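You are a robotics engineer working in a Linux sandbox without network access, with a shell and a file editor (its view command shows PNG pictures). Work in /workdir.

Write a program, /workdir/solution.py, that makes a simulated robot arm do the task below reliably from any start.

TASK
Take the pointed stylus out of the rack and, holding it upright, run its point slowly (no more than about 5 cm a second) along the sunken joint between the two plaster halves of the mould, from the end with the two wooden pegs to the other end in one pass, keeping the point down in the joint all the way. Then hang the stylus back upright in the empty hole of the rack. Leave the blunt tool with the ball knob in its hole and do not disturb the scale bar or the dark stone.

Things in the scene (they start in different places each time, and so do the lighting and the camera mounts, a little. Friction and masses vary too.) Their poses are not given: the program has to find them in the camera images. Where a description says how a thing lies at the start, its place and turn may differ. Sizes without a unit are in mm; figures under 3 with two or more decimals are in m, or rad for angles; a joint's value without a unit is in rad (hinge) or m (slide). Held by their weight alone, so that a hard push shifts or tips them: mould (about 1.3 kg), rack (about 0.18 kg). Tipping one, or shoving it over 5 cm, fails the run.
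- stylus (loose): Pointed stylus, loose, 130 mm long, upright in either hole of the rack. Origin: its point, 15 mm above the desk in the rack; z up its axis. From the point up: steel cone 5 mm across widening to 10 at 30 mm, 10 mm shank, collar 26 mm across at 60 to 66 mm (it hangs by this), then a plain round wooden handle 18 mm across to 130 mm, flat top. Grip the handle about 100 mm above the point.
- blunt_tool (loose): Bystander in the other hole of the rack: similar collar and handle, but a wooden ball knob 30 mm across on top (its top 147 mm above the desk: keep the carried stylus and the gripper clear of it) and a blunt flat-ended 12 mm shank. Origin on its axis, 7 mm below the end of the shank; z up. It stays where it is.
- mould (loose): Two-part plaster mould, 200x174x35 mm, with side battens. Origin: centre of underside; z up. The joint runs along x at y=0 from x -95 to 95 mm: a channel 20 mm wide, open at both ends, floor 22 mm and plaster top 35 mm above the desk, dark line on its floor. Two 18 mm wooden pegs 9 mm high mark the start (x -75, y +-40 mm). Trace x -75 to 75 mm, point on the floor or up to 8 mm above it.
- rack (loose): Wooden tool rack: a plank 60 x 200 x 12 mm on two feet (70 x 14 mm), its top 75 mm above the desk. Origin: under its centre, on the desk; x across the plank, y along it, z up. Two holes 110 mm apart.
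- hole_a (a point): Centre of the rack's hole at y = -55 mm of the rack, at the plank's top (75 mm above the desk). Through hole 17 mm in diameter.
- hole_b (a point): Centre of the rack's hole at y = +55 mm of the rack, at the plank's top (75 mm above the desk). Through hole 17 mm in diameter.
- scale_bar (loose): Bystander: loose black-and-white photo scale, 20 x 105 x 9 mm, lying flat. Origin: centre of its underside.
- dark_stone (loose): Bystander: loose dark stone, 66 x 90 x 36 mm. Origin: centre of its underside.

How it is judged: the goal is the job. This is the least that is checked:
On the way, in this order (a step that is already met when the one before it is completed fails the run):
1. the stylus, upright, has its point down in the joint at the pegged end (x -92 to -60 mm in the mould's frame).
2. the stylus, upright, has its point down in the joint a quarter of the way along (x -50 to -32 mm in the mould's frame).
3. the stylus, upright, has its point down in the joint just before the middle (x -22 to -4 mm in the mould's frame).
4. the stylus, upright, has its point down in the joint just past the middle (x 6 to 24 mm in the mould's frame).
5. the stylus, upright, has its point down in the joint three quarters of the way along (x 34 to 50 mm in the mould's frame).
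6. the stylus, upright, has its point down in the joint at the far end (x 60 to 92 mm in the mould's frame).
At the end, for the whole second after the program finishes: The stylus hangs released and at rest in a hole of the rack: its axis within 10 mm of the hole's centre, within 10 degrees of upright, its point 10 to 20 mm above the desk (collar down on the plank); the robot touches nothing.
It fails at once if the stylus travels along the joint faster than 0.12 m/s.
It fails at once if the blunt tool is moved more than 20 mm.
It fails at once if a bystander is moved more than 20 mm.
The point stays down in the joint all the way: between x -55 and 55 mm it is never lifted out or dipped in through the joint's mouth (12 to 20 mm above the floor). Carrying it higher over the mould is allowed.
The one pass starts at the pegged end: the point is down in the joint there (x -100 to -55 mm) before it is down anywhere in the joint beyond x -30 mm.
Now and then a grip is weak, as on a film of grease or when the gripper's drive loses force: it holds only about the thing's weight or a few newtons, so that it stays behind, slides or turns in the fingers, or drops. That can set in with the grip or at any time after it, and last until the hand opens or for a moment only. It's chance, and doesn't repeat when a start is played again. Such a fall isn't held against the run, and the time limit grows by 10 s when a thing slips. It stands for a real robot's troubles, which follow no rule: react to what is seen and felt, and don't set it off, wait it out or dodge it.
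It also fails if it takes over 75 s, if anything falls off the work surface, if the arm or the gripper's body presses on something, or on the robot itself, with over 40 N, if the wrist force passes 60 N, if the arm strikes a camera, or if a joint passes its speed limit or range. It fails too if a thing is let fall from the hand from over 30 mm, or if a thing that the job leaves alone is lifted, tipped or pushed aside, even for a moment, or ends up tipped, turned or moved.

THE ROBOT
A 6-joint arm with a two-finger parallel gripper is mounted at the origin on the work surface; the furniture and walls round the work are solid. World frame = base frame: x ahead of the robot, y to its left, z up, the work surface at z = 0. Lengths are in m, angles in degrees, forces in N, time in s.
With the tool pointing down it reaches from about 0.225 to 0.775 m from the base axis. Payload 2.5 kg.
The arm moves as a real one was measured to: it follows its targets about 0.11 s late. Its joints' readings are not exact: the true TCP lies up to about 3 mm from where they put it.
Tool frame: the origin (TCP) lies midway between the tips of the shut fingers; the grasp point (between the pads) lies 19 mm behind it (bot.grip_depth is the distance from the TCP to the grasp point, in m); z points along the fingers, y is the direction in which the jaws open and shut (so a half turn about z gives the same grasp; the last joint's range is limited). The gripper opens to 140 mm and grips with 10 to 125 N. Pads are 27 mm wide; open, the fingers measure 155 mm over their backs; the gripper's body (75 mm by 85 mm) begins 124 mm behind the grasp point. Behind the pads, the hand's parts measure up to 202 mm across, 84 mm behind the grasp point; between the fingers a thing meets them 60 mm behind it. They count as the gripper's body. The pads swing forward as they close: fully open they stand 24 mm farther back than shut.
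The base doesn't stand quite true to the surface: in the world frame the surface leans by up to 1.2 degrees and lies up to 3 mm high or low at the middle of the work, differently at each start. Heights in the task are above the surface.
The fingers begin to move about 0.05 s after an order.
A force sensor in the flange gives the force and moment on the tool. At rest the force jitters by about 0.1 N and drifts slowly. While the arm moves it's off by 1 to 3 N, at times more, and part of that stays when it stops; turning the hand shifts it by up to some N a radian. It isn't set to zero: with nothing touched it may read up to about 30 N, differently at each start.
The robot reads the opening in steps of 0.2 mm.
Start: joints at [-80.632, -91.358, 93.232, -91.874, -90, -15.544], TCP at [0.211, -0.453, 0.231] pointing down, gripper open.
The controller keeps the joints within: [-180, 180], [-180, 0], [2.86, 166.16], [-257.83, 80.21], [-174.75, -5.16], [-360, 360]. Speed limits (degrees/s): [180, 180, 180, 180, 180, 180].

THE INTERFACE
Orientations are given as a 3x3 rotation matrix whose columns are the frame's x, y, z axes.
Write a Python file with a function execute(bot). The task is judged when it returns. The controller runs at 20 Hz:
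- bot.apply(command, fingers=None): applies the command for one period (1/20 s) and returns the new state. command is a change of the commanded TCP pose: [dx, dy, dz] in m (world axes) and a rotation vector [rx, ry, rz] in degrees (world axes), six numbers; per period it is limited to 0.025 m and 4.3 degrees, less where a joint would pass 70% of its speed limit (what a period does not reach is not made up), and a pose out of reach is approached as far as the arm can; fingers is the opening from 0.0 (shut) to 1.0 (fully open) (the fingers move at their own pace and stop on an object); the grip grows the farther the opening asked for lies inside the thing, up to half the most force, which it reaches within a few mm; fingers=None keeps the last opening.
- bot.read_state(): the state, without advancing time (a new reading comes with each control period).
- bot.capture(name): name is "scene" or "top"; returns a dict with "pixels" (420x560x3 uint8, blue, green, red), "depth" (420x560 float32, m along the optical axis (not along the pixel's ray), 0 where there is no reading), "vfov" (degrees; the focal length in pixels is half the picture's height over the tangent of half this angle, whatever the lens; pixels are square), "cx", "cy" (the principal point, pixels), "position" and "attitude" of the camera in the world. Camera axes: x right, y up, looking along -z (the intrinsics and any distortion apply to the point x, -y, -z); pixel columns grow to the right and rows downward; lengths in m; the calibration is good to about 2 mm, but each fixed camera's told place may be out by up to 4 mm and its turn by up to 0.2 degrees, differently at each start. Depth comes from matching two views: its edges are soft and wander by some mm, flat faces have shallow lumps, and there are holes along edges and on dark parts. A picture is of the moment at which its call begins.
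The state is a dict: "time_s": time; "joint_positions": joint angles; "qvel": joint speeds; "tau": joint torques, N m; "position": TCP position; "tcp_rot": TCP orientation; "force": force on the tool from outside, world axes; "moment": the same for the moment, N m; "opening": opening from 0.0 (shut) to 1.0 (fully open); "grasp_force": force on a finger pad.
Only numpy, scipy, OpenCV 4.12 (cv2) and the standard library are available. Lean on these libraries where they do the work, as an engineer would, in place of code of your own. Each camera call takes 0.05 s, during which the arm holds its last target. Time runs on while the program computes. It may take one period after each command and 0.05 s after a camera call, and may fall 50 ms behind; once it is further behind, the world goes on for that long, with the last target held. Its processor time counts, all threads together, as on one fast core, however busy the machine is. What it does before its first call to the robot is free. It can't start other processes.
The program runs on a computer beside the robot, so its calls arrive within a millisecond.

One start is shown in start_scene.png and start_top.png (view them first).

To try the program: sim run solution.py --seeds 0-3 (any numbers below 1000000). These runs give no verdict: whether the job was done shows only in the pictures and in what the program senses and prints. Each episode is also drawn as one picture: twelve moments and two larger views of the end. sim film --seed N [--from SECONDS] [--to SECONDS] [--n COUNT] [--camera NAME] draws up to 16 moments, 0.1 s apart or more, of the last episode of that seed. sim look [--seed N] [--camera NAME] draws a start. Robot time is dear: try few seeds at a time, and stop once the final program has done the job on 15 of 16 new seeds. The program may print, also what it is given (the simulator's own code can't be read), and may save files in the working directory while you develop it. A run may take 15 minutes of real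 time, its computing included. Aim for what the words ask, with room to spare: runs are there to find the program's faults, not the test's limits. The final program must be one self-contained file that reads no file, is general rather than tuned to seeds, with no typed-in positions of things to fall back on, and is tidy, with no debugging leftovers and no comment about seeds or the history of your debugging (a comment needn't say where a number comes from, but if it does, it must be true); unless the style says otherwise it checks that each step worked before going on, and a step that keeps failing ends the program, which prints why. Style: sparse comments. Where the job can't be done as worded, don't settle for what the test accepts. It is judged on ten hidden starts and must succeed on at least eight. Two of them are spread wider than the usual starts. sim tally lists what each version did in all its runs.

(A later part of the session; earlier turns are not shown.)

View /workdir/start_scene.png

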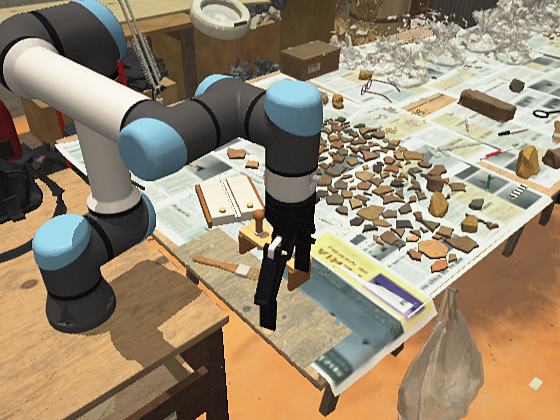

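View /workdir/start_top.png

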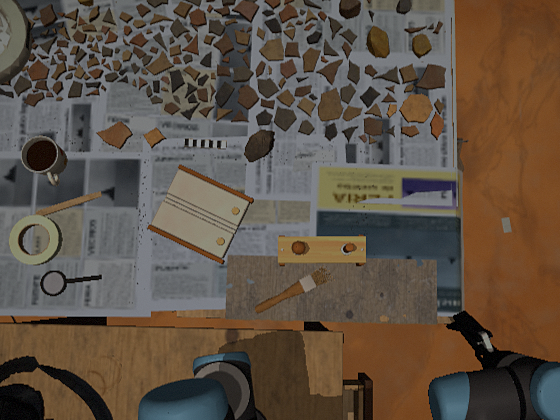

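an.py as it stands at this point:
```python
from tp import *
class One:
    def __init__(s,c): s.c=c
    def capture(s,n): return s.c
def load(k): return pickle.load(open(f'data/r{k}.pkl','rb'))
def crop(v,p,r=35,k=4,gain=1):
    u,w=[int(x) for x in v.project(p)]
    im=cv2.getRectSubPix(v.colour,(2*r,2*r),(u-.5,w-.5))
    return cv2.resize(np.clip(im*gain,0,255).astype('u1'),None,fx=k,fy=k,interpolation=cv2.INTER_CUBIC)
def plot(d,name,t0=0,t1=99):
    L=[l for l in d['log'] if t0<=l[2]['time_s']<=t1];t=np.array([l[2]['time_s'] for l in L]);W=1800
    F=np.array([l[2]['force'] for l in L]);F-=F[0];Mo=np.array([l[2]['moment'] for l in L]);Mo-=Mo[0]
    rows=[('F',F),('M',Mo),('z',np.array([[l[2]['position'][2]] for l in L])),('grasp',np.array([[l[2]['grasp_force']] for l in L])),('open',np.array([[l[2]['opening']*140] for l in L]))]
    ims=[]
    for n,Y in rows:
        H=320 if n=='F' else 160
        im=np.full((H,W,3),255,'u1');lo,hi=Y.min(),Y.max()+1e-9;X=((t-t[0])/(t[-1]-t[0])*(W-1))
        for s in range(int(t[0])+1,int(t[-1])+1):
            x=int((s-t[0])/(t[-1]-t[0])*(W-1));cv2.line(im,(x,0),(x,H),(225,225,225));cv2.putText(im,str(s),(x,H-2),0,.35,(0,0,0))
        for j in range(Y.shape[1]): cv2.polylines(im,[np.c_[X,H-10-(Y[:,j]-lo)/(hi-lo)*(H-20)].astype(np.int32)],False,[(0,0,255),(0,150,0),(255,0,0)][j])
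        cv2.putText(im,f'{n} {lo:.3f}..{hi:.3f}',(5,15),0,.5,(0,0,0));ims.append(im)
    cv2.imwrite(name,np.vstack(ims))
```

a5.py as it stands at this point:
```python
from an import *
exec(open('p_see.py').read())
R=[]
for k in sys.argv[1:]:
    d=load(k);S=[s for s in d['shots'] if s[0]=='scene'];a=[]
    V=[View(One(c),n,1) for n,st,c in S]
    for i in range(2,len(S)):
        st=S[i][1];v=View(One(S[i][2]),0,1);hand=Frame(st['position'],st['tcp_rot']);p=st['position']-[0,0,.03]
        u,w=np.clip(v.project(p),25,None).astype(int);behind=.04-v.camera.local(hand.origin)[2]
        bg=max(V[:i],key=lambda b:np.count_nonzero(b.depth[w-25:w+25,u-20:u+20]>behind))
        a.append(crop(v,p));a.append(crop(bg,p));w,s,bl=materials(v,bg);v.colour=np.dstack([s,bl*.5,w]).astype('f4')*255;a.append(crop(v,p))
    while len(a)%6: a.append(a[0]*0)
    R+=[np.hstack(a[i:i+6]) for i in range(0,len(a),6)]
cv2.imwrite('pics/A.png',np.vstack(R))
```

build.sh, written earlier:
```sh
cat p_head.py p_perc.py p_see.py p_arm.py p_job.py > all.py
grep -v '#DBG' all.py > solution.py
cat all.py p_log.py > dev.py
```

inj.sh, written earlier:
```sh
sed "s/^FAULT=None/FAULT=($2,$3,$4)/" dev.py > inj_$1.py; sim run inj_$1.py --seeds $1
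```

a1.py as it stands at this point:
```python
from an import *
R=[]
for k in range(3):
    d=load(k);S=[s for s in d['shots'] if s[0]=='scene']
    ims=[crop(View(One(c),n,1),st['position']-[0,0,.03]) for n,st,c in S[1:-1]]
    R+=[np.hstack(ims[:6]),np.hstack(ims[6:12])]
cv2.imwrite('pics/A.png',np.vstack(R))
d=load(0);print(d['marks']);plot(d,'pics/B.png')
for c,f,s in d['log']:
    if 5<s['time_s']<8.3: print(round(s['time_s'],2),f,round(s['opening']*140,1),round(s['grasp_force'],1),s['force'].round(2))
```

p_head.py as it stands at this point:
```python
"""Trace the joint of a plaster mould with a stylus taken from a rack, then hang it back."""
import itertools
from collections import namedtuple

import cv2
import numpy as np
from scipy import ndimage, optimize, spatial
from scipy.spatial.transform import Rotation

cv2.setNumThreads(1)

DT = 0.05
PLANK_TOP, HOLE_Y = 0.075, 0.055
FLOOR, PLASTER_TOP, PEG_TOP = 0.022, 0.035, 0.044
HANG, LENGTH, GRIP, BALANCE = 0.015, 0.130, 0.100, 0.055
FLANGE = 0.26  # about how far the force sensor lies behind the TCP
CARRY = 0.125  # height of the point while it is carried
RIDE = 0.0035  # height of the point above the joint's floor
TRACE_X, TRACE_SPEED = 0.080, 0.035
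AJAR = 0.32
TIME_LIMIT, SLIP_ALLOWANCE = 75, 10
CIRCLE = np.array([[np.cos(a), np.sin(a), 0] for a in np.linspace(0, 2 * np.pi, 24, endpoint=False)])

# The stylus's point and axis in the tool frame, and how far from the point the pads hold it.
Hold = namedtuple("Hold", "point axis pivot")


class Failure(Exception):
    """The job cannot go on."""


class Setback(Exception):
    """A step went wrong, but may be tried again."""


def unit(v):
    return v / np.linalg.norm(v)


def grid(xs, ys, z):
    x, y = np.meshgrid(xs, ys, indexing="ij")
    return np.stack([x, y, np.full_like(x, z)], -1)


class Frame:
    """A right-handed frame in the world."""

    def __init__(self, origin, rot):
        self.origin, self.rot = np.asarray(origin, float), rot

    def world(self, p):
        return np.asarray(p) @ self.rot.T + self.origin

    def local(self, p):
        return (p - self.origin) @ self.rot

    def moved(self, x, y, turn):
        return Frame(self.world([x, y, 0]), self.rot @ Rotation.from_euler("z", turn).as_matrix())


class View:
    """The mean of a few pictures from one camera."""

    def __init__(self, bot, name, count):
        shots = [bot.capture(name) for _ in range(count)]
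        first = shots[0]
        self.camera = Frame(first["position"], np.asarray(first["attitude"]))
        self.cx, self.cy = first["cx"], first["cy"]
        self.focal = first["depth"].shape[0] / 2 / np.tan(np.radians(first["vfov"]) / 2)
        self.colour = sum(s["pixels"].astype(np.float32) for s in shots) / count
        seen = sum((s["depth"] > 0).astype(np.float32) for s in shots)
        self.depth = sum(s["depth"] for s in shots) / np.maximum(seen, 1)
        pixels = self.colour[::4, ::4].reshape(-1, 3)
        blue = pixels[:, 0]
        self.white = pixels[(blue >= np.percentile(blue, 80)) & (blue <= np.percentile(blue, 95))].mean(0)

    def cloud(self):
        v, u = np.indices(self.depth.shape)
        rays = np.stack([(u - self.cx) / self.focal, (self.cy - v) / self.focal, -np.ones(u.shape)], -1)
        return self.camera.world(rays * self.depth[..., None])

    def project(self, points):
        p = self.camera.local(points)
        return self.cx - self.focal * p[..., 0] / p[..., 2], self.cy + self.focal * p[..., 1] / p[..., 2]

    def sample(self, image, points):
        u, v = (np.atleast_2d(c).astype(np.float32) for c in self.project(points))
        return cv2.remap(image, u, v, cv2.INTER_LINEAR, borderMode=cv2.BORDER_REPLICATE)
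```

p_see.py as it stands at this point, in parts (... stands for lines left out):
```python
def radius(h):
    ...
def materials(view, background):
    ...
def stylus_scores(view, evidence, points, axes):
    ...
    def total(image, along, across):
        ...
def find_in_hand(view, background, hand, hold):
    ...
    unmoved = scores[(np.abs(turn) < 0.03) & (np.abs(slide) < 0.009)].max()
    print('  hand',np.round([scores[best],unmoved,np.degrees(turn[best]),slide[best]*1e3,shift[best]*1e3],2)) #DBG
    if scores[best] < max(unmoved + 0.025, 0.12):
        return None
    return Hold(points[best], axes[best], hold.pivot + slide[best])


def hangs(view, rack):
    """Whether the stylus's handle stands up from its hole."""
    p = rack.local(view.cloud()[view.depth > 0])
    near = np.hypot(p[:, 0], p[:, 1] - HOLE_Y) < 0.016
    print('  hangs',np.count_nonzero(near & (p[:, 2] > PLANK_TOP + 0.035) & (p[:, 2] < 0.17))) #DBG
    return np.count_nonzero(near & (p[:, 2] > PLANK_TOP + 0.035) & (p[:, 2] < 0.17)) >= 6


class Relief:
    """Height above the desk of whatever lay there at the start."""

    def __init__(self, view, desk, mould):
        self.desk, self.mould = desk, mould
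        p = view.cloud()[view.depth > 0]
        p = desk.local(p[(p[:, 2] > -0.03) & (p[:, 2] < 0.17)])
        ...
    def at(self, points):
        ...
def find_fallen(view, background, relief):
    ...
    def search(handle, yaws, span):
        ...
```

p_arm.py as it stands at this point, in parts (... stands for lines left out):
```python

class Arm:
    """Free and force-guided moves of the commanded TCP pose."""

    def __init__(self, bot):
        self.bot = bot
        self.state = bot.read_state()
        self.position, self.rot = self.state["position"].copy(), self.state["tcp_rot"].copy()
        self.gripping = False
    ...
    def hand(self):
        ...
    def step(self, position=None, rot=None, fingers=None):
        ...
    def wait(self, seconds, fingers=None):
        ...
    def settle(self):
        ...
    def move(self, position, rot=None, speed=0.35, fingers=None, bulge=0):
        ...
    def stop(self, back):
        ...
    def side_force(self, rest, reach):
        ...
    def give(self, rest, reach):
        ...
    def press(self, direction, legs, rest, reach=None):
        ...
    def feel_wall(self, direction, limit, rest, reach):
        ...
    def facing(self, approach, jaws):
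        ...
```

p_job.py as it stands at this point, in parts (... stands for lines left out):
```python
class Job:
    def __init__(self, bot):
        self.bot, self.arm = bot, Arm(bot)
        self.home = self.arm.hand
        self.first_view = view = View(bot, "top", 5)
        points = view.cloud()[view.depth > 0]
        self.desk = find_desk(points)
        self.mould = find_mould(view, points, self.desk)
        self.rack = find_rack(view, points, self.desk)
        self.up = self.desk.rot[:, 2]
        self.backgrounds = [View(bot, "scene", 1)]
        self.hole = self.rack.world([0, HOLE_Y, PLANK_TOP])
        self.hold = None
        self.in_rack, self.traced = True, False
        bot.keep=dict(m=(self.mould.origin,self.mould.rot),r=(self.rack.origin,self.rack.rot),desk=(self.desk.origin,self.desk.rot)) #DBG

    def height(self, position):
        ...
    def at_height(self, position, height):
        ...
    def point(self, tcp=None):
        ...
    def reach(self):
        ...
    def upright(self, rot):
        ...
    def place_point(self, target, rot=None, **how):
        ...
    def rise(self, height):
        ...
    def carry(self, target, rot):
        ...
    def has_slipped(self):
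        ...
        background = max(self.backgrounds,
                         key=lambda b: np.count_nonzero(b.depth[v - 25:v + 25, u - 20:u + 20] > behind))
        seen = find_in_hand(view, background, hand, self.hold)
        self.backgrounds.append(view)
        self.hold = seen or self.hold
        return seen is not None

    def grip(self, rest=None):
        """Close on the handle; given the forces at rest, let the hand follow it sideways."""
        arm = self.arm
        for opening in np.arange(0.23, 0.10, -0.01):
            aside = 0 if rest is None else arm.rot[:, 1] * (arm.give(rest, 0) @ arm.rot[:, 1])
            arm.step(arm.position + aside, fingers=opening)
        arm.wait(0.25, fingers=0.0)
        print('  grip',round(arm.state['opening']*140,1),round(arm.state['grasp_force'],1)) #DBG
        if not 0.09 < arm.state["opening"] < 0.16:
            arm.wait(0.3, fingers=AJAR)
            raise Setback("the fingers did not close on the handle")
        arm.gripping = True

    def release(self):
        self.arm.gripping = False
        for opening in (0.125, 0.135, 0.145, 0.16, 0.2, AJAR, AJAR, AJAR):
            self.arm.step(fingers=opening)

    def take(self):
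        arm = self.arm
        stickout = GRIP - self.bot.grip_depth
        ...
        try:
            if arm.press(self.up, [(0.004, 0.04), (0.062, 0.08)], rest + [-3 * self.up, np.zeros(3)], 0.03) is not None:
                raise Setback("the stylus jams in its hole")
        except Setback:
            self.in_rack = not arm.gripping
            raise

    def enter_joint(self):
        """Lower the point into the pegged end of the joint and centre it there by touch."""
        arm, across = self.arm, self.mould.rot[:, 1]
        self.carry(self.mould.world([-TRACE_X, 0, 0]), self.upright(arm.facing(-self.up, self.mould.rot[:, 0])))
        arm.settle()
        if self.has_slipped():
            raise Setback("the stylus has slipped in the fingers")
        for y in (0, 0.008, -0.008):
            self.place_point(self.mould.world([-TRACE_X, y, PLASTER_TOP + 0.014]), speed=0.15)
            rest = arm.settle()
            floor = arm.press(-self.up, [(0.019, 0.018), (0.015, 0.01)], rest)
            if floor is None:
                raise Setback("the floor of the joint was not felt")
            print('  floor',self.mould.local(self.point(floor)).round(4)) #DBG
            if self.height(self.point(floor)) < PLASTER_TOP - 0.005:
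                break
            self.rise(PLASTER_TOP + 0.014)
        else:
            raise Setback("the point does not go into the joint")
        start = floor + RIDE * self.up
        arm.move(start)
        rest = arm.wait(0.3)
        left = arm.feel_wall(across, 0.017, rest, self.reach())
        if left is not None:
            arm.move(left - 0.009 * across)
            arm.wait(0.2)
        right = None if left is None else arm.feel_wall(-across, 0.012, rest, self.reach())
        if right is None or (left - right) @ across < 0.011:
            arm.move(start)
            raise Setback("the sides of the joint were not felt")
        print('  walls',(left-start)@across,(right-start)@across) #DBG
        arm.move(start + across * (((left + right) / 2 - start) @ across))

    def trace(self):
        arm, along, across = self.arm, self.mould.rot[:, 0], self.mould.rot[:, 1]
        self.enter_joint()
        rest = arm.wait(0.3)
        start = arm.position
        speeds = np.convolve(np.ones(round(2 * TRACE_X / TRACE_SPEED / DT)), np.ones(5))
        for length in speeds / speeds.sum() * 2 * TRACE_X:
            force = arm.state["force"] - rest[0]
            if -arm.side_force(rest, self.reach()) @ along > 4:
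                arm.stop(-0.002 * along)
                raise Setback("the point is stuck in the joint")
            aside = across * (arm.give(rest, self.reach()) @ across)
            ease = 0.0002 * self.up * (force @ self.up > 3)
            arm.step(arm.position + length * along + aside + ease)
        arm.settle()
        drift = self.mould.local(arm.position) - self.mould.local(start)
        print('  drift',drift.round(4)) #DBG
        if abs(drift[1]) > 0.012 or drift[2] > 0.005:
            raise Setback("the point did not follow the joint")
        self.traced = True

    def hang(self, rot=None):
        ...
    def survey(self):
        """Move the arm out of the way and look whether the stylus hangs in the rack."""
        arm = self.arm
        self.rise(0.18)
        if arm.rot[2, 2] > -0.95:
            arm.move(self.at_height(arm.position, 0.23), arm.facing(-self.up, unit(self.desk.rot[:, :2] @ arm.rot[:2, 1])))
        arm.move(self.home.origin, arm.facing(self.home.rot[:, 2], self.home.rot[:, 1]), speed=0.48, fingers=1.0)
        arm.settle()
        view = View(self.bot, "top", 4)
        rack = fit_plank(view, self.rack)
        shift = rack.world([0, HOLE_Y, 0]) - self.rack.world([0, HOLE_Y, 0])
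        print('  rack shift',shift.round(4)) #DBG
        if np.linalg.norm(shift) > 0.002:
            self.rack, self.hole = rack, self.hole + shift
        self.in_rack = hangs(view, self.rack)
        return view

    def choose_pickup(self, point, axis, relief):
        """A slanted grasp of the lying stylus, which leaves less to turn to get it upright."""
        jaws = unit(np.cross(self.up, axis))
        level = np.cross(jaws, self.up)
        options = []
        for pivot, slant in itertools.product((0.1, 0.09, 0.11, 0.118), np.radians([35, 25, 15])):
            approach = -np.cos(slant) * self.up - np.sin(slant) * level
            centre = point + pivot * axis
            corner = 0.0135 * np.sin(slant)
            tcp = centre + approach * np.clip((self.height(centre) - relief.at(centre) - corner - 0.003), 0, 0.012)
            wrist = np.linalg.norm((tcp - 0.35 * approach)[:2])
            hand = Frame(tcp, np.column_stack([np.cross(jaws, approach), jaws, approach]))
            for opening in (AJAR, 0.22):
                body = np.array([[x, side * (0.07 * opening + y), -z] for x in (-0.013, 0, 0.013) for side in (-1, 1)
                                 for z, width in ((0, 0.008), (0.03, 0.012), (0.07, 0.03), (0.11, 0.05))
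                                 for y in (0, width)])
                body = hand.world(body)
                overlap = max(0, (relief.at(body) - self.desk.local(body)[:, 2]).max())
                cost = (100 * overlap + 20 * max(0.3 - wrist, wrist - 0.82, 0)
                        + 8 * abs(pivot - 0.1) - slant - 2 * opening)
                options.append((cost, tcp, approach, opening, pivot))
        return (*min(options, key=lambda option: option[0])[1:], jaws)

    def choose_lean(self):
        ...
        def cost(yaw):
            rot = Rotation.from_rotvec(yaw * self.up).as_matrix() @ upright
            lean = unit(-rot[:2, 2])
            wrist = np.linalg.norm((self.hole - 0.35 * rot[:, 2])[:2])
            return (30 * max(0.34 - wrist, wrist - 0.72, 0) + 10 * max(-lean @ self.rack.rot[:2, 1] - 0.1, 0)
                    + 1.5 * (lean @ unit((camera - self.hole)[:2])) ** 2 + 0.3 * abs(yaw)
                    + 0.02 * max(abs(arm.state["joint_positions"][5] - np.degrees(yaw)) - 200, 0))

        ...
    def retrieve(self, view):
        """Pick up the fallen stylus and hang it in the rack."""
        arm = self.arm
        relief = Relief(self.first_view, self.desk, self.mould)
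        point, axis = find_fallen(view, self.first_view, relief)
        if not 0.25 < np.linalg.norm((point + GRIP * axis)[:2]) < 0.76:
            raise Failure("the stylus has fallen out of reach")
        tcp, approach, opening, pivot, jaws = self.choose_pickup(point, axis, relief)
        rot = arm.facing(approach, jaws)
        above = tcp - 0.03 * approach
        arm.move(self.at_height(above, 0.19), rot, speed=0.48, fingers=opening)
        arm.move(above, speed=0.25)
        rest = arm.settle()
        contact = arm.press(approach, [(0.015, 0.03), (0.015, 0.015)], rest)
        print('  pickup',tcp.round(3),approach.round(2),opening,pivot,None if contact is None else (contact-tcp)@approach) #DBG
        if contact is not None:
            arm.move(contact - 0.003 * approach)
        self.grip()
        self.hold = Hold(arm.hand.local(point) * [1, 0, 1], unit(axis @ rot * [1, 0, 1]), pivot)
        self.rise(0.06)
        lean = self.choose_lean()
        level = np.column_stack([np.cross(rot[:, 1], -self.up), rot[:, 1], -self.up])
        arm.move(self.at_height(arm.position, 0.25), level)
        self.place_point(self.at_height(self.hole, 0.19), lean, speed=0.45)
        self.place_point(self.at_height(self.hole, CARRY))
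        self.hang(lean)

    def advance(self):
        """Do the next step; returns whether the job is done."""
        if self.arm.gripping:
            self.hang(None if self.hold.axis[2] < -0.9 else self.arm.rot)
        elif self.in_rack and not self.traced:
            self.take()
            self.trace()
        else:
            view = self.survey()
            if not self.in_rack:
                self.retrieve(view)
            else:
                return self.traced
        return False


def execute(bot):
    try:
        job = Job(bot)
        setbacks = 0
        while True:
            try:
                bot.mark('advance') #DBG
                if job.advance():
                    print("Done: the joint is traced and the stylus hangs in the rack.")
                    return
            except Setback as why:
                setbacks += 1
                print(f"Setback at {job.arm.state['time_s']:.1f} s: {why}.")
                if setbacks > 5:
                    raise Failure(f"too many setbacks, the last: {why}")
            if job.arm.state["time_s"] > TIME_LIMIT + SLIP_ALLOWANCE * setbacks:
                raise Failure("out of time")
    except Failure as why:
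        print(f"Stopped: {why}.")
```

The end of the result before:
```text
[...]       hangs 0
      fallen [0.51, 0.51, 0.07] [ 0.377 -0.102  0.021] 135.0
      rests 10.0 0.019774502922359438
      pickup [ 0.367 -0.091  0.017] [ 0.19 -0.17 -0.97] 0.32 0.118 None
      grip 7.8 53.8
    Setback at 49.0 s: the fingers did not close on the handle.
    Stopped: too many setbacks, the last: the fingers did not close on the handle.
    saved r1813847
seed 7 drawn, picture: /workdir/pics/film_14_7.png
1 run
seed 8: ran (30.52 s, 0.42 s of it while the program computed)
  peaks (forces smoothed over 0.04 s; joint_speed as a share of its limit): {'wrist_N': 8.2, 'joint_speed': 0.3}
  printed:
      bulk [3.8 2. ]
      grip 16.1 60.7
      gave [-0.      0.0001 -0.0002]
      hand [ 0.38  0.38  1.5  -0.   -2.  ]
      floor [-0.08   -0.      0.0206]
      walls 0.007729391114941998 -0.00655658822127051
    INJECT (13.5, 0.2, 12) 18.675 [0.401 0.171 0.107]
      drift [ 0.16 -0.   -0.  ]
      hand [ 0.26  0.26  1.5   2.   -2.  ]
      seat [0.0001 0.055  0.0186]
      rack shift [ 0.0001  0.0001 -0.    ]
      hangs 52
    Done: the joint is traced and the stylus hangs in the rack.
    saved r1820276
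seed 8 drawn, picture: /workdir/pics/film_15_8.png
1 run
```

```bash
cd /workdir; cat > a6.py <<'E'
from an import *
exec(open('p_see.py').read())
d=load(sys.argv[1]);T=[s[2] for s in d['shots'] if s[0]=='top']
V=[View(B({'top':T[:5]}),'top',5)]+[View(B({'top':T[i:i+4]}),'top',4) for i in range(5,len(T),4)]
desk=Frame(*d['keep']['desk']);m=Frame(*d['keep']['m']);rel=Relief(V[0],desk,m)
for j in sys.argv[2:]:
  v=V[int(j)];t=time.time();p,ax=find_fallen(v,V[0],rel);print(time.time()-t)
  side=unit(np.cross(ax,[0,0,1]));h=np.linspace(0,.13,66);c=p+h[:,None]*ax;o=np.vstack([c+radius(h)[:,None]*side,(c-radius(h)[:,None]*side)[::-1]])
  a=[draw(v,[o],p+.065*ax),draw(v,[],p+.065*ax)]
  print('rise',(v.sample((V[0].depth-v.depth).astype('f4'),c)[0,::4]*1e3).round());print('relief',(rel.at(c[::4])*1e3).round())
  z=desk.local(v.cloud())[...,2];v.colour=cv2.applyColorMap(np.clip((z+.005)/.06*255,0,255).astype('u1'),cv2.COLORMAP_TURBO).astype('f4')/1.4;a.append(draw(v,[o],p+.065*ax))
cv2.imwrite('pics/A.png',np.hstack(a))
E
python3 a6.py 1813847 1; sim film --seed 7 --from 13.4 --to 15.2 --n 8; python3 -c "
from an import *
for c,f,s in load(1813847)['log']:
    if 13.6<s['time_s']<15: print(round(s['time_s'],2),f,round(s['opening']*140,1),round(s['grasp_force'],1),s['force'].round(1),s['position'].round(4))"
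```

View /workdir/pics/A.png

```text
  fallen [0.51, 0.09, 0.51] [ 0.376 -0.104  0.026] 137.0
  rests 10.0 0.019774502922359438
0.10323214530944824
rise [ 8.  8. 10.  9. 11. 10. 14. 13. 16. 14. 11.  8.  8. 10.  9. 12.  6.]
relief [0. 0. 0. 0. 0. 0. 0. 0. 0. 0. 0. 0. 0. 0. 0. 0. 0.]
picture: /workdir/pics/part_0_7.png
13.62 None 30.9 0.0 [ 1.5 -7.4  1.2] [ 0.3779 -0.1054  0.0143]
13.67 None 30.9 0.0 [ 1.4 -7.4  1.2] [ 0.378  -0.1055  0.0141]
13.72 0.23 30.9 0.0 [ 0.9 -7.5  1. ] [ 0.378  -0.1055  0.014 ]
13.77 0.22 32.2 0.0 [ 1.1 -7.5  1.4] [ 0.378  -0.1055  0.014 ]
13.82 0.21 30.9 0.0 [ 1.3 -7.7  1.3] [ 0.378  -0.1055  0.014 ]
13.87 0.19999999999999998 29.4 0.0 [ 1.3 -7.4  1.2] [ 0.378  -0.1055  0.014 ]
13.92 0.18999999999999997 28.1 0.0 [ 1.3 -7.4  1.2] [ 0.378  -0.1055  0.014 ]
13.97 0.17999999999999997 26.7 0.0 [ 1.3 -7.7  1.1] [ 0.378  -0.1055  0.014 ]
14.02 0.16999999999999996 25.2 0.0 [ 1.3 -7.8  1.1] [ 0.378  -0.1055  0.014 ]
14.07 0.15999999999999995 23.9 0.0 [ 1.1 -7.3  1.2] [ 0.378  -0.1055  0.014 ]
14.12 0.14999999999999994 22.4 0.0 [ 1.2 -7.2  1.3] [ 0.378  -0.1055  0.014 ]
14.17 0.13999999999999993 21.1 0.0 [ 1.2 -7.9  1.3] [ 0.378  -0.1055  0.014 ]
14.22 0.12999999999999992 19.6 0.0 [ 1.2 -7.4  1.4] [ 0.378  -0.1055  0.014 ]
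14.27 0.11999999999999991 18.3 0.0 [ 0.9 -7.3  0.9] [ 0.378  -0.1055  0.014 ]
14.32 0.1099999999999999 17.1 6.2 [ 0.6 -7.2  1.9] [ 0.378  -0.1055  0.014 ]
14.37 0.0 15.9 15.8 [ 0.6 -7.4  2. ] [ 0.3781 -0.1056  0.0141]
14.42 0.0 12.0 62.8 [ 2.  -7.7  5. ] [ 0.3783 -0.1057  0.0143]
14.47 0.0 12.0 62.8 [ 1.6 -7.8  4.6] [ 0.3784 -0.1058  0.0144]
14.52 0.0 12.0 62.8 [ 1.4 -7.9  4.4] [ 0.3784 -0.1058  0.0144]
14.57 0.0 12.0 62.8 [ 1.7 -8.   4.5] [ 0.3784 -0.1058  0.0144]
14.62 0.32 12.0 62.8 [ 1.9 -7.9  4.6] [ 0.3784 -0.1058  0.0144]
14.67 0.32 21.9 0.0 [ 1.  -7.3  0.8] [ 0.3781 -0.1056  0.0141]
14.72 0.32 34.2 0.0 [ 1.5 -7.6  0.9] [ 0.378  -0.1055  0.014 ]
14.77 0.32 44.0 0.0 [ 1.5 -7.8  0.9] [ 0.378  -0.1055  0.014 ]
14.82 0.32 44.8 0.0 [ 1.7 -7.8  1. ] [ 0.378  -0.1055  0.014 ]
14.87 0.32 44.8 0.0 [ 1.1 -7.8  1. ] [ 0.378  -0.1055  0.014 ]
14.92 None 44.8 0.0 [ 1.7 -7.7  1. ] [ 0.378  -0.1055  0.014 ]
14.97 None 44.8 0.0 [ 1.3 -8.   0.4] [ 0.378  -0.1055  0.0142]
```

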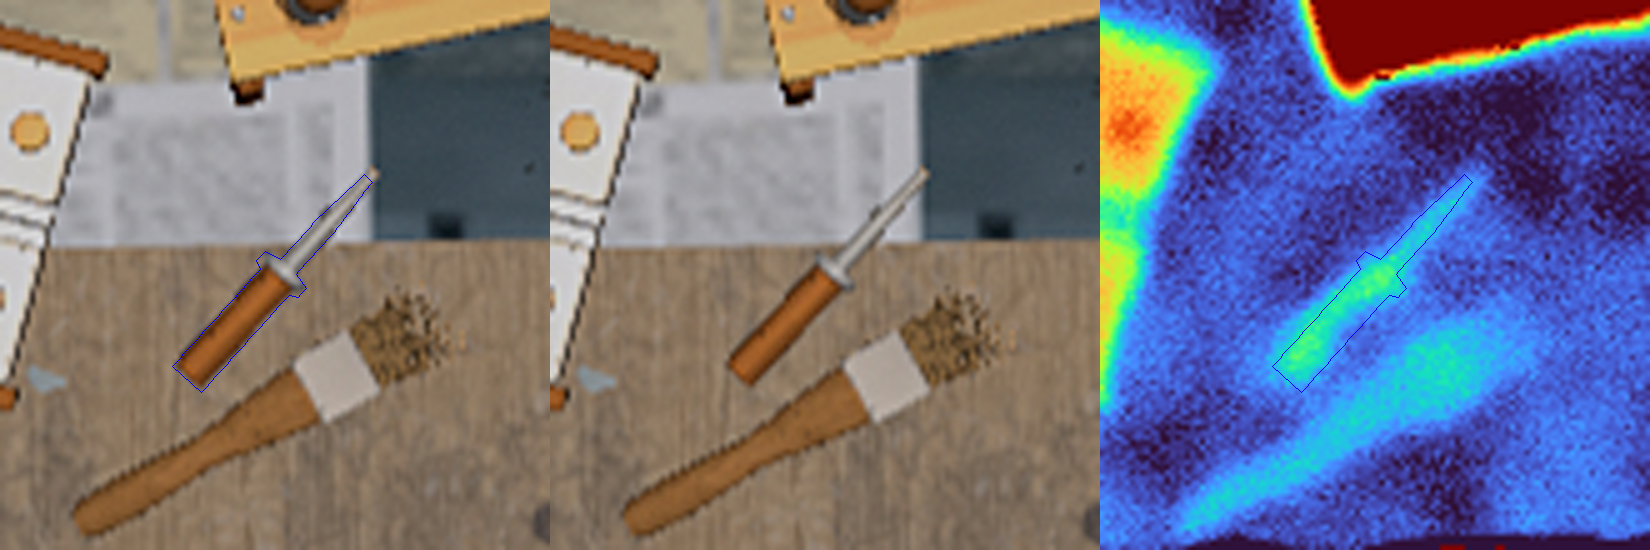

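```bash
cd /workdir; python3 - <<'E'
def sub(f,*pairs):
    s=open(f).read()
    for a,b in pairs:
        assert a in s,(f,a)
        s=s.replace(a,b)
    open(f,'w').write(s)
def between(f,a,b,new):
    s=open(f).read();i=s.index(a);j=s.index(b,i);open(f,'w').write(s[:i]+new+s[j:])
sub('p_head.py',("0.130, 0.100, 0.055","0.130, 0.100, 0.080"),("FLANGE = 0.26 ","FLANGE = 0.25 "),("TIME_LIMIT, SLIP_ALLOWANCE = 75, 10\n","TIME_LIMIT = 75\n"))
between('p_see.py','def hangs(','class Relief','''def stands(view, foot):
    """Whether the handle of an upright stylus is seen above the given place of its point."""
    p = view.cloud()[view.depth > 0] - foot
    print('  stands',np.count_nonzero((np.hypot(p[:, 0], p[:, 1]) < 0.016) & (np.abs(p[:, 2] - 0.125) < 0.03))) #DBG
    return np.count_nonzero((np.hypot(p[:, 0], p[:, 1]) < 0.016) & (np.abs(p[:, 2] - 0.125) < 0.03)) >= 6


''')
sub('p_arm.py',("\nclass Arm:",'''
def awkwardness(tcp, approach):
    """How far, in m or so, a pose lies outside the postures that are comfortable for the arm."""
    wrist = tcp - 0.343 * approach
    distance = np.hypot(*wrist[:2])
    heading = np.arctan2(wrist[1], wrist[0]) - np.arcsin(min(0.133 / distance, 1))
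    normal = np.array([-np.sin(heading), np.cos(heading), 0])
    forearm_end = wrist - 0.133 * normal - 0.1 * unit(np.cross(approach, normal))
    stretch = np.linalg.norm(forearm_end - [0, 0, 0.163])
    return np.maximum([0.27 - distance, 0.2 - stretch, stretch - 0.77, 0.15 - forearm_end[2],
                       0.5 * (abs(approach @ normal) - 0.75)], 0).sum()


class Arm:'''))
between('p_job.py','    def grip(','    def release','''    def grip(self, rest=None):
        """Close on the handle; given the forces at rest, let the hand follow it sideways."""
        arm = self.arm
        for _ in range(2):
            for opening in np.arange(0.22, 0.10, -0.01):
                aside = 0 if rest is None else arm.rot[:, 1] * (arm.give(rest, 0) @ arm.rot[:, 1])
                arm.step(arm.position + aside, fingers=opening)
            arm.wait(0.25, fingers=0.0)
            print('  grip',round(arm.state['opening']*140,1),round(arm.state['grasp_force'],1)) #DBG
            if 0.07 < arm.state["opening"] < 0.2 and arm.state["grasp_force"] > 20:
                arm.gripping = True
                return
            arm.wait(0.4, fingers=AJAR)
        raise Setback("the fingers get no firm hold of the handle")

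''')
between('p_job.py','    def take(','    def enter_joint','''    def grasp_upright(self, foot, jaws):
        """Grip the upright stylus from above; returns the forces at rest before the grip."""
        arm = self.arm
        self.rise(0.18)
        arm.move(foot + 0.16 * self.up, arm.facing(-self.up, jaws), speed=0.45, fingers=AJAR)
        rest = arm.settle()
        self.backgrounds.append(View(self.bot, "scene", 1))
        stickout = GRIP - self.bot.grip_depth
        if arm.press(-self.up, [(0.022, 0.1), (0.016, 0.03), (0.122 - stickout, 0.08)], rest) is not None:
            raise Setback("the fingers met something on the way to the handle")
        rest = arm.settle()
        self.grip(rest)
        self.hold = Hold(np.array([0, 0, stickout]), np.array([0, 0, -1.0]), GRIP)
        return rest

    def take(self):
        """Draw the stylus out of the rack."""
        arm = self.arm
        self.in_rack = False
        rest = self.grasp_upright(self.at_height(self.hole, HANG), self.rack.rot[:, 1])
        print('  gave',(self.rack.local(self.point())-self.rack.local(self.hole)).round(4)) #DBG
        self.hole = self.at_height(arm.position, PLANK_TOP)
        rest[0] -= 3 * self.up
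        try:
            jam = arm.press(self.up, [(0.004, 0.04), (0.056, 0.08)], rest, 0.03)
        except Setback:
            self.in_rack = True
            raise
        if jam is not None:
            raise Setback("the stylus jams in its hole")

''')
sub('p_job.py',
("        self.hold = None\n","        self.hold = self.last_on_floor = None\n"),
("        start = floor + RIDE * self.up\n","        self.last_on_floor = self.point(floor)\n        start = floor + RIDE * self.up\n"),
("            arm.step(arm.position + length * along + aside + ease)\n","            arm.step(arm.position + length * along + aside + ease)\n            self.last_on_floor = self.point() - RIDE * self.up\n"),
("hangs(view, self.rack)","stands(view, self.rack.world([0, HOLE_Y, HANG]))"),
("np.radians([35, 25, 15])","np.radians([42, 35, 28, 20])"),
("(0.1, 0.09, 0.11, 0.118)","(0.1, 0.09, 0.11)"),
("            wrist = np.linalg.norm((tcp - 0.35 * approach)[:2])\n",""),
("""                cost = (100 * overlap + 20 * max(0.3 - wrist, wrist - 0.82, 0)
                        + 8 * abs(pivot - 0.1) - slant - 2 * opening)
""","""                cost = 100 * overlap + 20 * awkwardness(tcp, approach) + 8 * abs(pivot - 0.1) - slant - 2 * opening
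"""),
("            wrist = np.linalg.norm((self.hole - 0.35 * rot[:, 2])[:2])\n","            tcp = self.at_height(self.hole, HANG) - rot @ self.hold.point\n"),
("30 * max(0.34 - wrist, wrist - 0.72, 0)","50 * awkwardness(tcp, rot[:, 2])"),
("[(0.015, 0.03), (0.015, 0.015)]","[(0.018, 0.03), (0.02, 0.012)]"),
("arm.move(contact - 0.003 * approach)","arm.move(contact - 0.009 * opening * approach)"),
("""            view = self.survey()
            if not self.in_rack:
                self.retrieve(view)
            else:
                return self.traced
""","""            view = self.survey()
            if self.in_rack:
                return self.traced
            if self.last_on_floor is not None and stands(view, self.last_on_floor):
                self.grasp_upright(self.last_on_floor, self.mould.rot[:, 0])
            else:
                self.retrieve(view)
"""),
("""        else:
            view = self.survey()""","""        elif self.in_rack and self.arm.state["time_s"] > TIME_LIMIT - 6:
            return True  # the collar was felt to seat, and there is no time left to look
        else:
            view = self.survey()"""),
("TIME_LIMIT + SLIP_ALLOWANCE * setbacks","TIME_LIMIT + 10 * setbacks"),
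)
E
sh build.sh; sh inj.sh 7 2.2 0.2 6; sh inj.sh 9 14.0 0.3 20
```

```text
seed 7: ran (58.56 s, 0.66 s of it while the program computed)
  peaks (forces smoothed over 0.04 s; joint_speed as a share of its limit): {'wrist_N': 8.68, 'joint_speed': 0.62}
  printed:
      bulk [5.3 1.7]
      grip 15.8 60.9
      gave [ 0.   -0.   -0.06]
    INJECT (2.2, 0.2, 6) 7.275 [ 0.476 -0.205  0.211]
    Setback at 7.7 s: the stylus has left the fingers.
      rack shift [-0.0001 -0.     -0.    ]
      stands 0
      fallen [0.51, 0.51, 0.07] [ 0.374 -0.075  0.018] 130.0
      rests -3.5 0.010863301116280009
      pickup [ 0.375 -0.076  0.014] [ 0.23 -0.25 -0.94] 0.32 0.1 None
      grip 13.6 63.2
      hand [-0.03 -0.06  1.5  30.    0.  ]
      seat [0.0001 0.055  0.013 ]
      grip 15.8 60.9
      gave [ 0.   -0.   -0.06]
      hand [ 0.28  0.27  0.   10.    0.  ]
      floor [-0.08    0.0001  0.022 ]
      walls 0.00775347732849185 -0.006492109251835568
      drift [ 0.16 -0.    0.  ]
      hand [ 0.37  0.34 -1.5  12.    2.  ]
      hand [ 0.37  0.36  3.   -2.    0.  ]
      seat [-0.0001  0.0551  0.0033]
      rack shift [0.0002 0.0019 0.    ]
      stands 54
    Done: the joint is traced and the stylus hangs in the rack.
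    saved r1841272
seed 7 drawn, picture: /workdir/pics/film_16_7.png
1 run
seed 9: ran (73.03 s, 0.58 s of it while the program computed)
  peaks (forces smoothed over 0.04 s; joint_speed as a share of its limit): {'wrist_N': 10.78, 'joint_speed': 0.68}
  printed:
      bulk [1.7 5.5]
      grip 15.9 60.7
      gave [-0.     -0.0001 -0.06  ]
      hand [0.43 0.43 3.   4.   8.  ]
      floor [-0.08   0.     0.022]
      walls 0.006575313205881311 -0.00767020998147701
      drift [0.16 0.   0.  ]
    INJECT (14.0, 0.3, 20) 19.05 [0.443 0.089 0.195]
    Setback at 20.3 s: the stylus has left the fingers.
      rack shift [ 0.0003 -0.0001 -0.    ]
      stands 0
      stands 0
      fallen [0.37, 0.37, -0.02] [0.256 0.055 0.   ] 9.0
      rests -29.999999999999996 0.02455924137197025
      pickup [0.249 0.051 0.017] [-0.67 -0.11 -0.73] 0.32 0.1 None
      grip 13.6 63.0
      hand [ 0.6   0.57  1.5  14.    2.  ]
      hand [ 0.6  0.6 15.  -6.   2. ]
      seat [-0.0106  0.0497  0.003 ]
      rack shift [ 0.0007  0.0001 -0.    ]
      stands 0
      stands 0
      fallen [0.54, 0.08, 0.54] [ 0.453 -0.21   0.012] 192.0
      rests -3.5 0.010863301116280009
      pickup [ 0.453 -0.21   0.012] [ 0.64  0.13 -0.75] 0.32 0.1 0.003804356785888946
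      grip 14.6 49.0
    Setback at 50.4 s: the stylus has left the fingers.
      rack shift [ 0.0006  0.0001 -0.    ]
      stands 0
      stands 0
      fallen [0.54, 0.54, -0.03] [ 0.453 -0.21   0.015] 192.0
      rests -3.5 0.010863301116280009
      pickup [ 0.453 -0.21   0.012] [ 0.64  0.13 -0.75] 0.32 0.1 0.003807463468183166
      grip 13.4 62.8
      hand [ 0.44  0.44  0.   -4.    4.  ]
      seat [ 0.      0.0547 -0.0023]
    Done: the joint is traced and the stylus hangs in the rack.
    saved r1855274
seed 9 drawn, picture: /workdir/pics/film_17_9.png
1 run
```

View /workdir/pics/film_16_7.png

View /workdir/pics/film_17_9.png

```bash
cd /workdir; python3 a5.py 1841272 1855274;  python3 -c "
from an import *
plot(load(1855274),'pics/B.png',20);d=load(1855274);print(d['marks'])
for k in (1841272,1855274):
  d=load(k);Q=np.array([s['joint_positions'] for c,f,s in d['log']]);print(Q.min(0).round(),Q.max(0).round())
for c,f,s in d['log']:
    if 48.8<s['time_s']<50.5: print(round(s['time_s'],2),f,round(s['opening']*140,1),round(s['grasp_force'],1),s['force'].round(1),s['position'].round(4))"
```

View /workdir/pics/A.png

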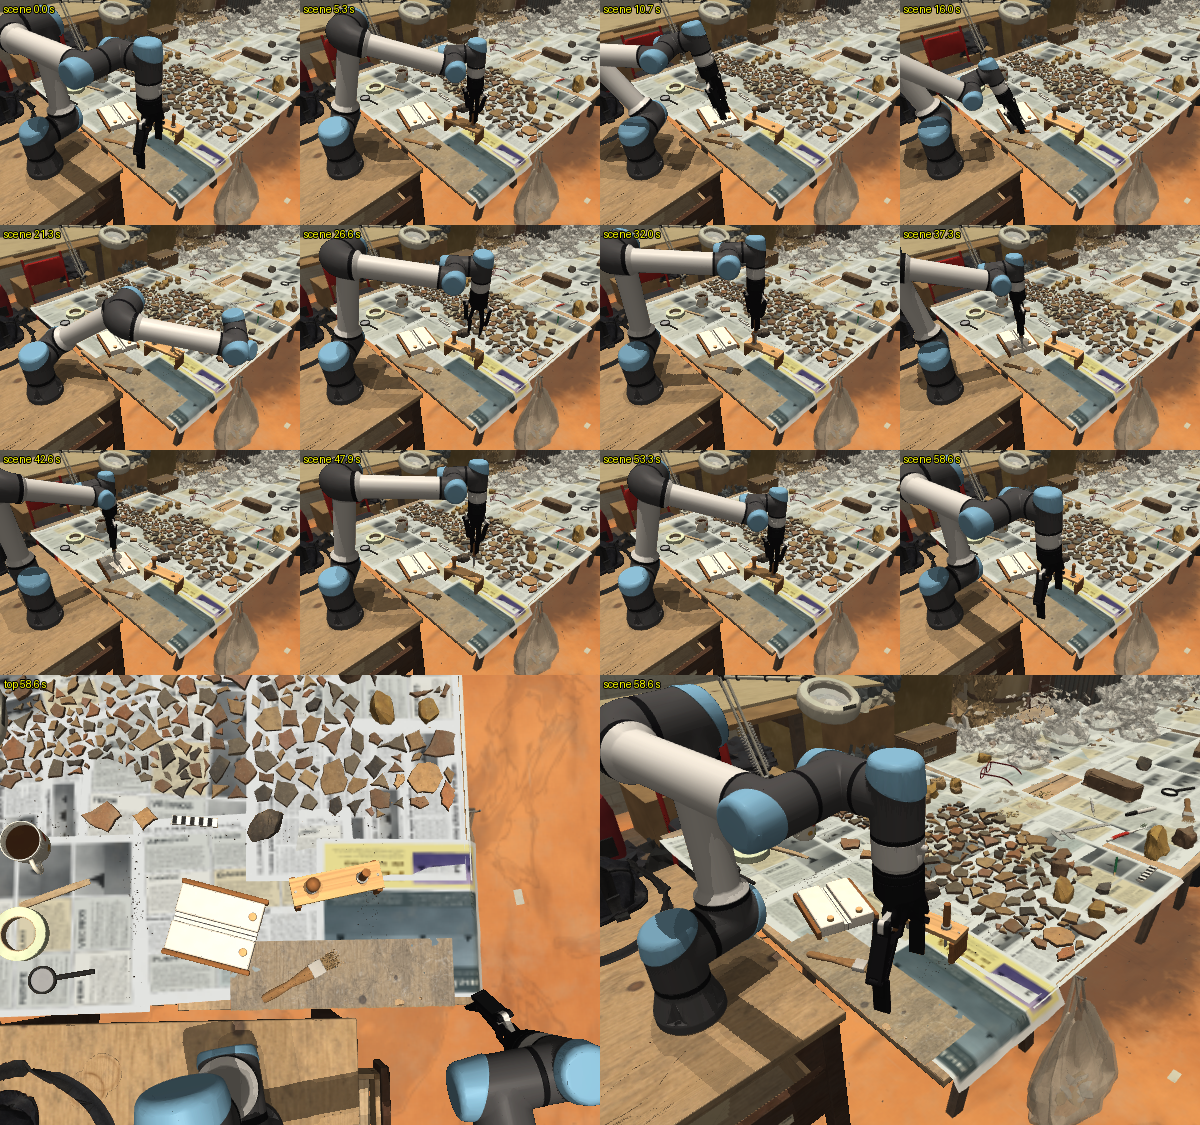

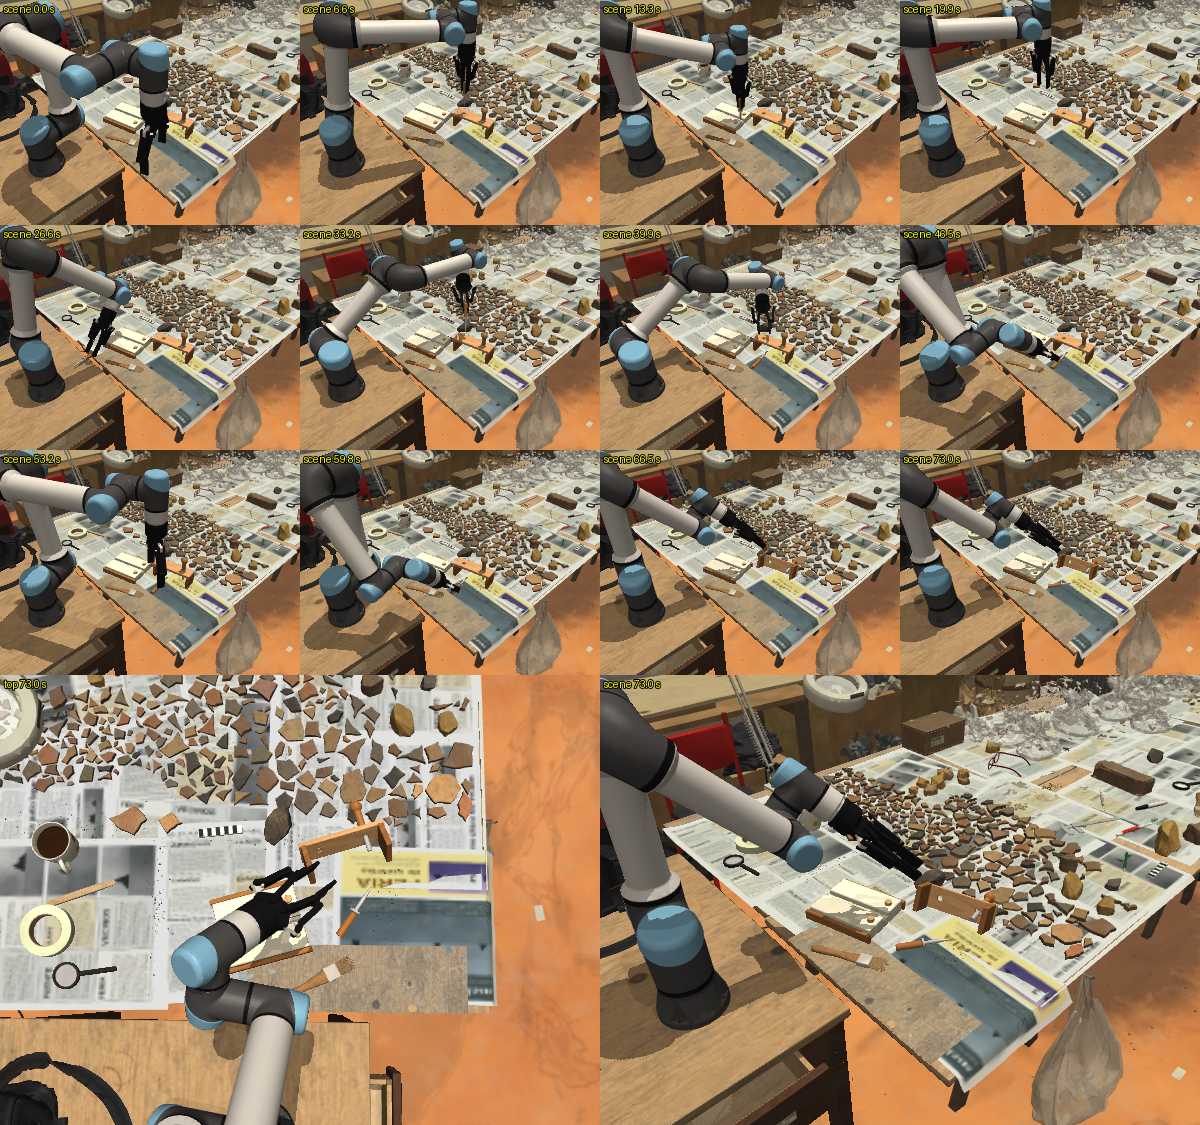

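```text
[(0.55, 'advance'), (18.3, 'advance'), (20.3, 'advance'), (40.1583, 'advance'), (50.35, 'advance'), (71.6833, 'advance')]
[ -81. -124.   13. -153.  -97.  -50.] [  1. -27. 149.  -3. -55. 197.]
[ -81. -128.   27. -194. -146. -156.] [  9. -32. 146. -11. -49. 166.]
48.85 None 44.8 0.0 [-8.5  0.3 -6.1] [ 0.4547 -0.2101  0.0103]
48.9 None 44.8 0.0 [-8.7  0.3 -5.9] [ 0.4551 -0.21    0.0098]
48.95 None 44.8 0.0 [-9.1  0.4 -5.8] [ 0.4554 -0.2099  0.0094]
49.0 None 44.8 1.3 [-11.7   0.7  -3.2] [ 0.4558 -0.2099  0.009 ]
49.05 None 44.8 5.0 [-18.4   1.6   4.6] [ 0.4561 -0.21    0.0087]
49.1 None 44.8 2.3 [-12.9   1.6  -0.7] [ 0.4559 -0.21    0.0088]
49.15 None 44.8 0.2 [-8.6  0.9 -5.4] [ 0.4556 -0.21    0.0093]
49.2 None 44.8 0.0 [-8.7  1.1 -5.9] [ 0.455  -0.21    0.0099]
49.25 0.22 44.8 0.0 [-8.5  0.7 -6.1] [ 0.4545 -0.2102  0.0105]
49.3 0.21 34.9 0.0 [-8.4  1.1 -5.9] [ 0.4542 -0.2103  0.0109]
49.35 0.19999999999999998 29.5 0.0 [-8.5  0.8 -5.9] [ 0.4541 -0.2103  0.011 ]
49.4 0.18999999999999997 28.1 0.0 [-8.5  0.9 -6.2] [ 0.454  -0.2103  0.0111]
49.45 0.17999999999999997 26.7 0.0 [-8.5  1.1 -6. ] [ 0.454  -0.2103  0.0111]
49.5 0.16999999999999996 25.2 0.0 [-8.5  0.8 -6.2] [ 0.454  -0.2103  0.0111]
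49.55 0.15999999999999995 23.9 0.0 [-8.6  1.1 -6.2] [ 0.454  -0.2103  0.0111]
49.6 0.14999999999999994 22.4 0.0 [-8.6  1.  -5.8] [ 0.454  -0.2103  0.0111]
49.65 0.13999999999999993 21.1 0.0 [-8.6  1.1 -6.3] [ 0.454  -0.2103  0.0111]
49.7 0.12999999999999992 19.6 0.0 [-8.5  1.1 -6. ] [ 0.454  -0.2103  0.0111]
49.75 0.11999999999999991 18.3 0.1 [-8.8  0.9 -6.2] [ 0.454  -0.2103  0.0111]
49.8 0.1099999999999999 17.1 9.3 [-8.8  0.7 -5.8] [ 0.454  -0.2103  0.0111]
49.85 0.0 16.3 21.7 [-9.   0.9 -5.4] [ 0.454  -0.2103  0.0112]
49.9 0.0 13.4 62.8 [-8.2  0.9 -4.4] [ 0.4541 -0.2104  0.0113]
49.95 0.0 13.4 62.8 [-8.3  0.7 -4.5] [ 0.4541 -0.2104  0.0113]
50.0 0.0 13.4 62.9 [-8.7  1.1 -3.7] [ 0.4541 -0.2104  0.0113]
50.05 0.0 14.6 49.0 [-8.2  1.  -5.6] [ 0.4541 -0.2104  0.0113]
50.1 None 17.3 8.8 [-8.8  0.7 -6.5] [ 0.454  -0.2103  0.0112]
50.15 None 17.6 3.5 [-8.2  0.8 -7.4] [ 0.4539 -0.2102  0.0116]
50.2 None 17.6 3.0 [-8.5  0.6 -6.7] [ 0.4539 -0.2101  0.0134]
50.25 None 17.6 2.2 [-8.1  1.3 -6.9] [ 0.4539 -0.21    0.017 ]
50.3 None 17.1 0.7 [-8.3  0.4 -6.8] [ 0.454  -0.21    0.0223]
50.35 None 5.5 0.4 [-7.2  1.  -6.4] [ 0.4542 -0.2101  0.0288]
50.4 None 0.2 0.0 [-8.5  1.1 -4.2] [ 0.4544 -0.2102  0.0356]
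50.45 None 0.0 0.0 [-7.7  0.8 -4.2] [ 0.4545 -0.2103  0.0406]
```

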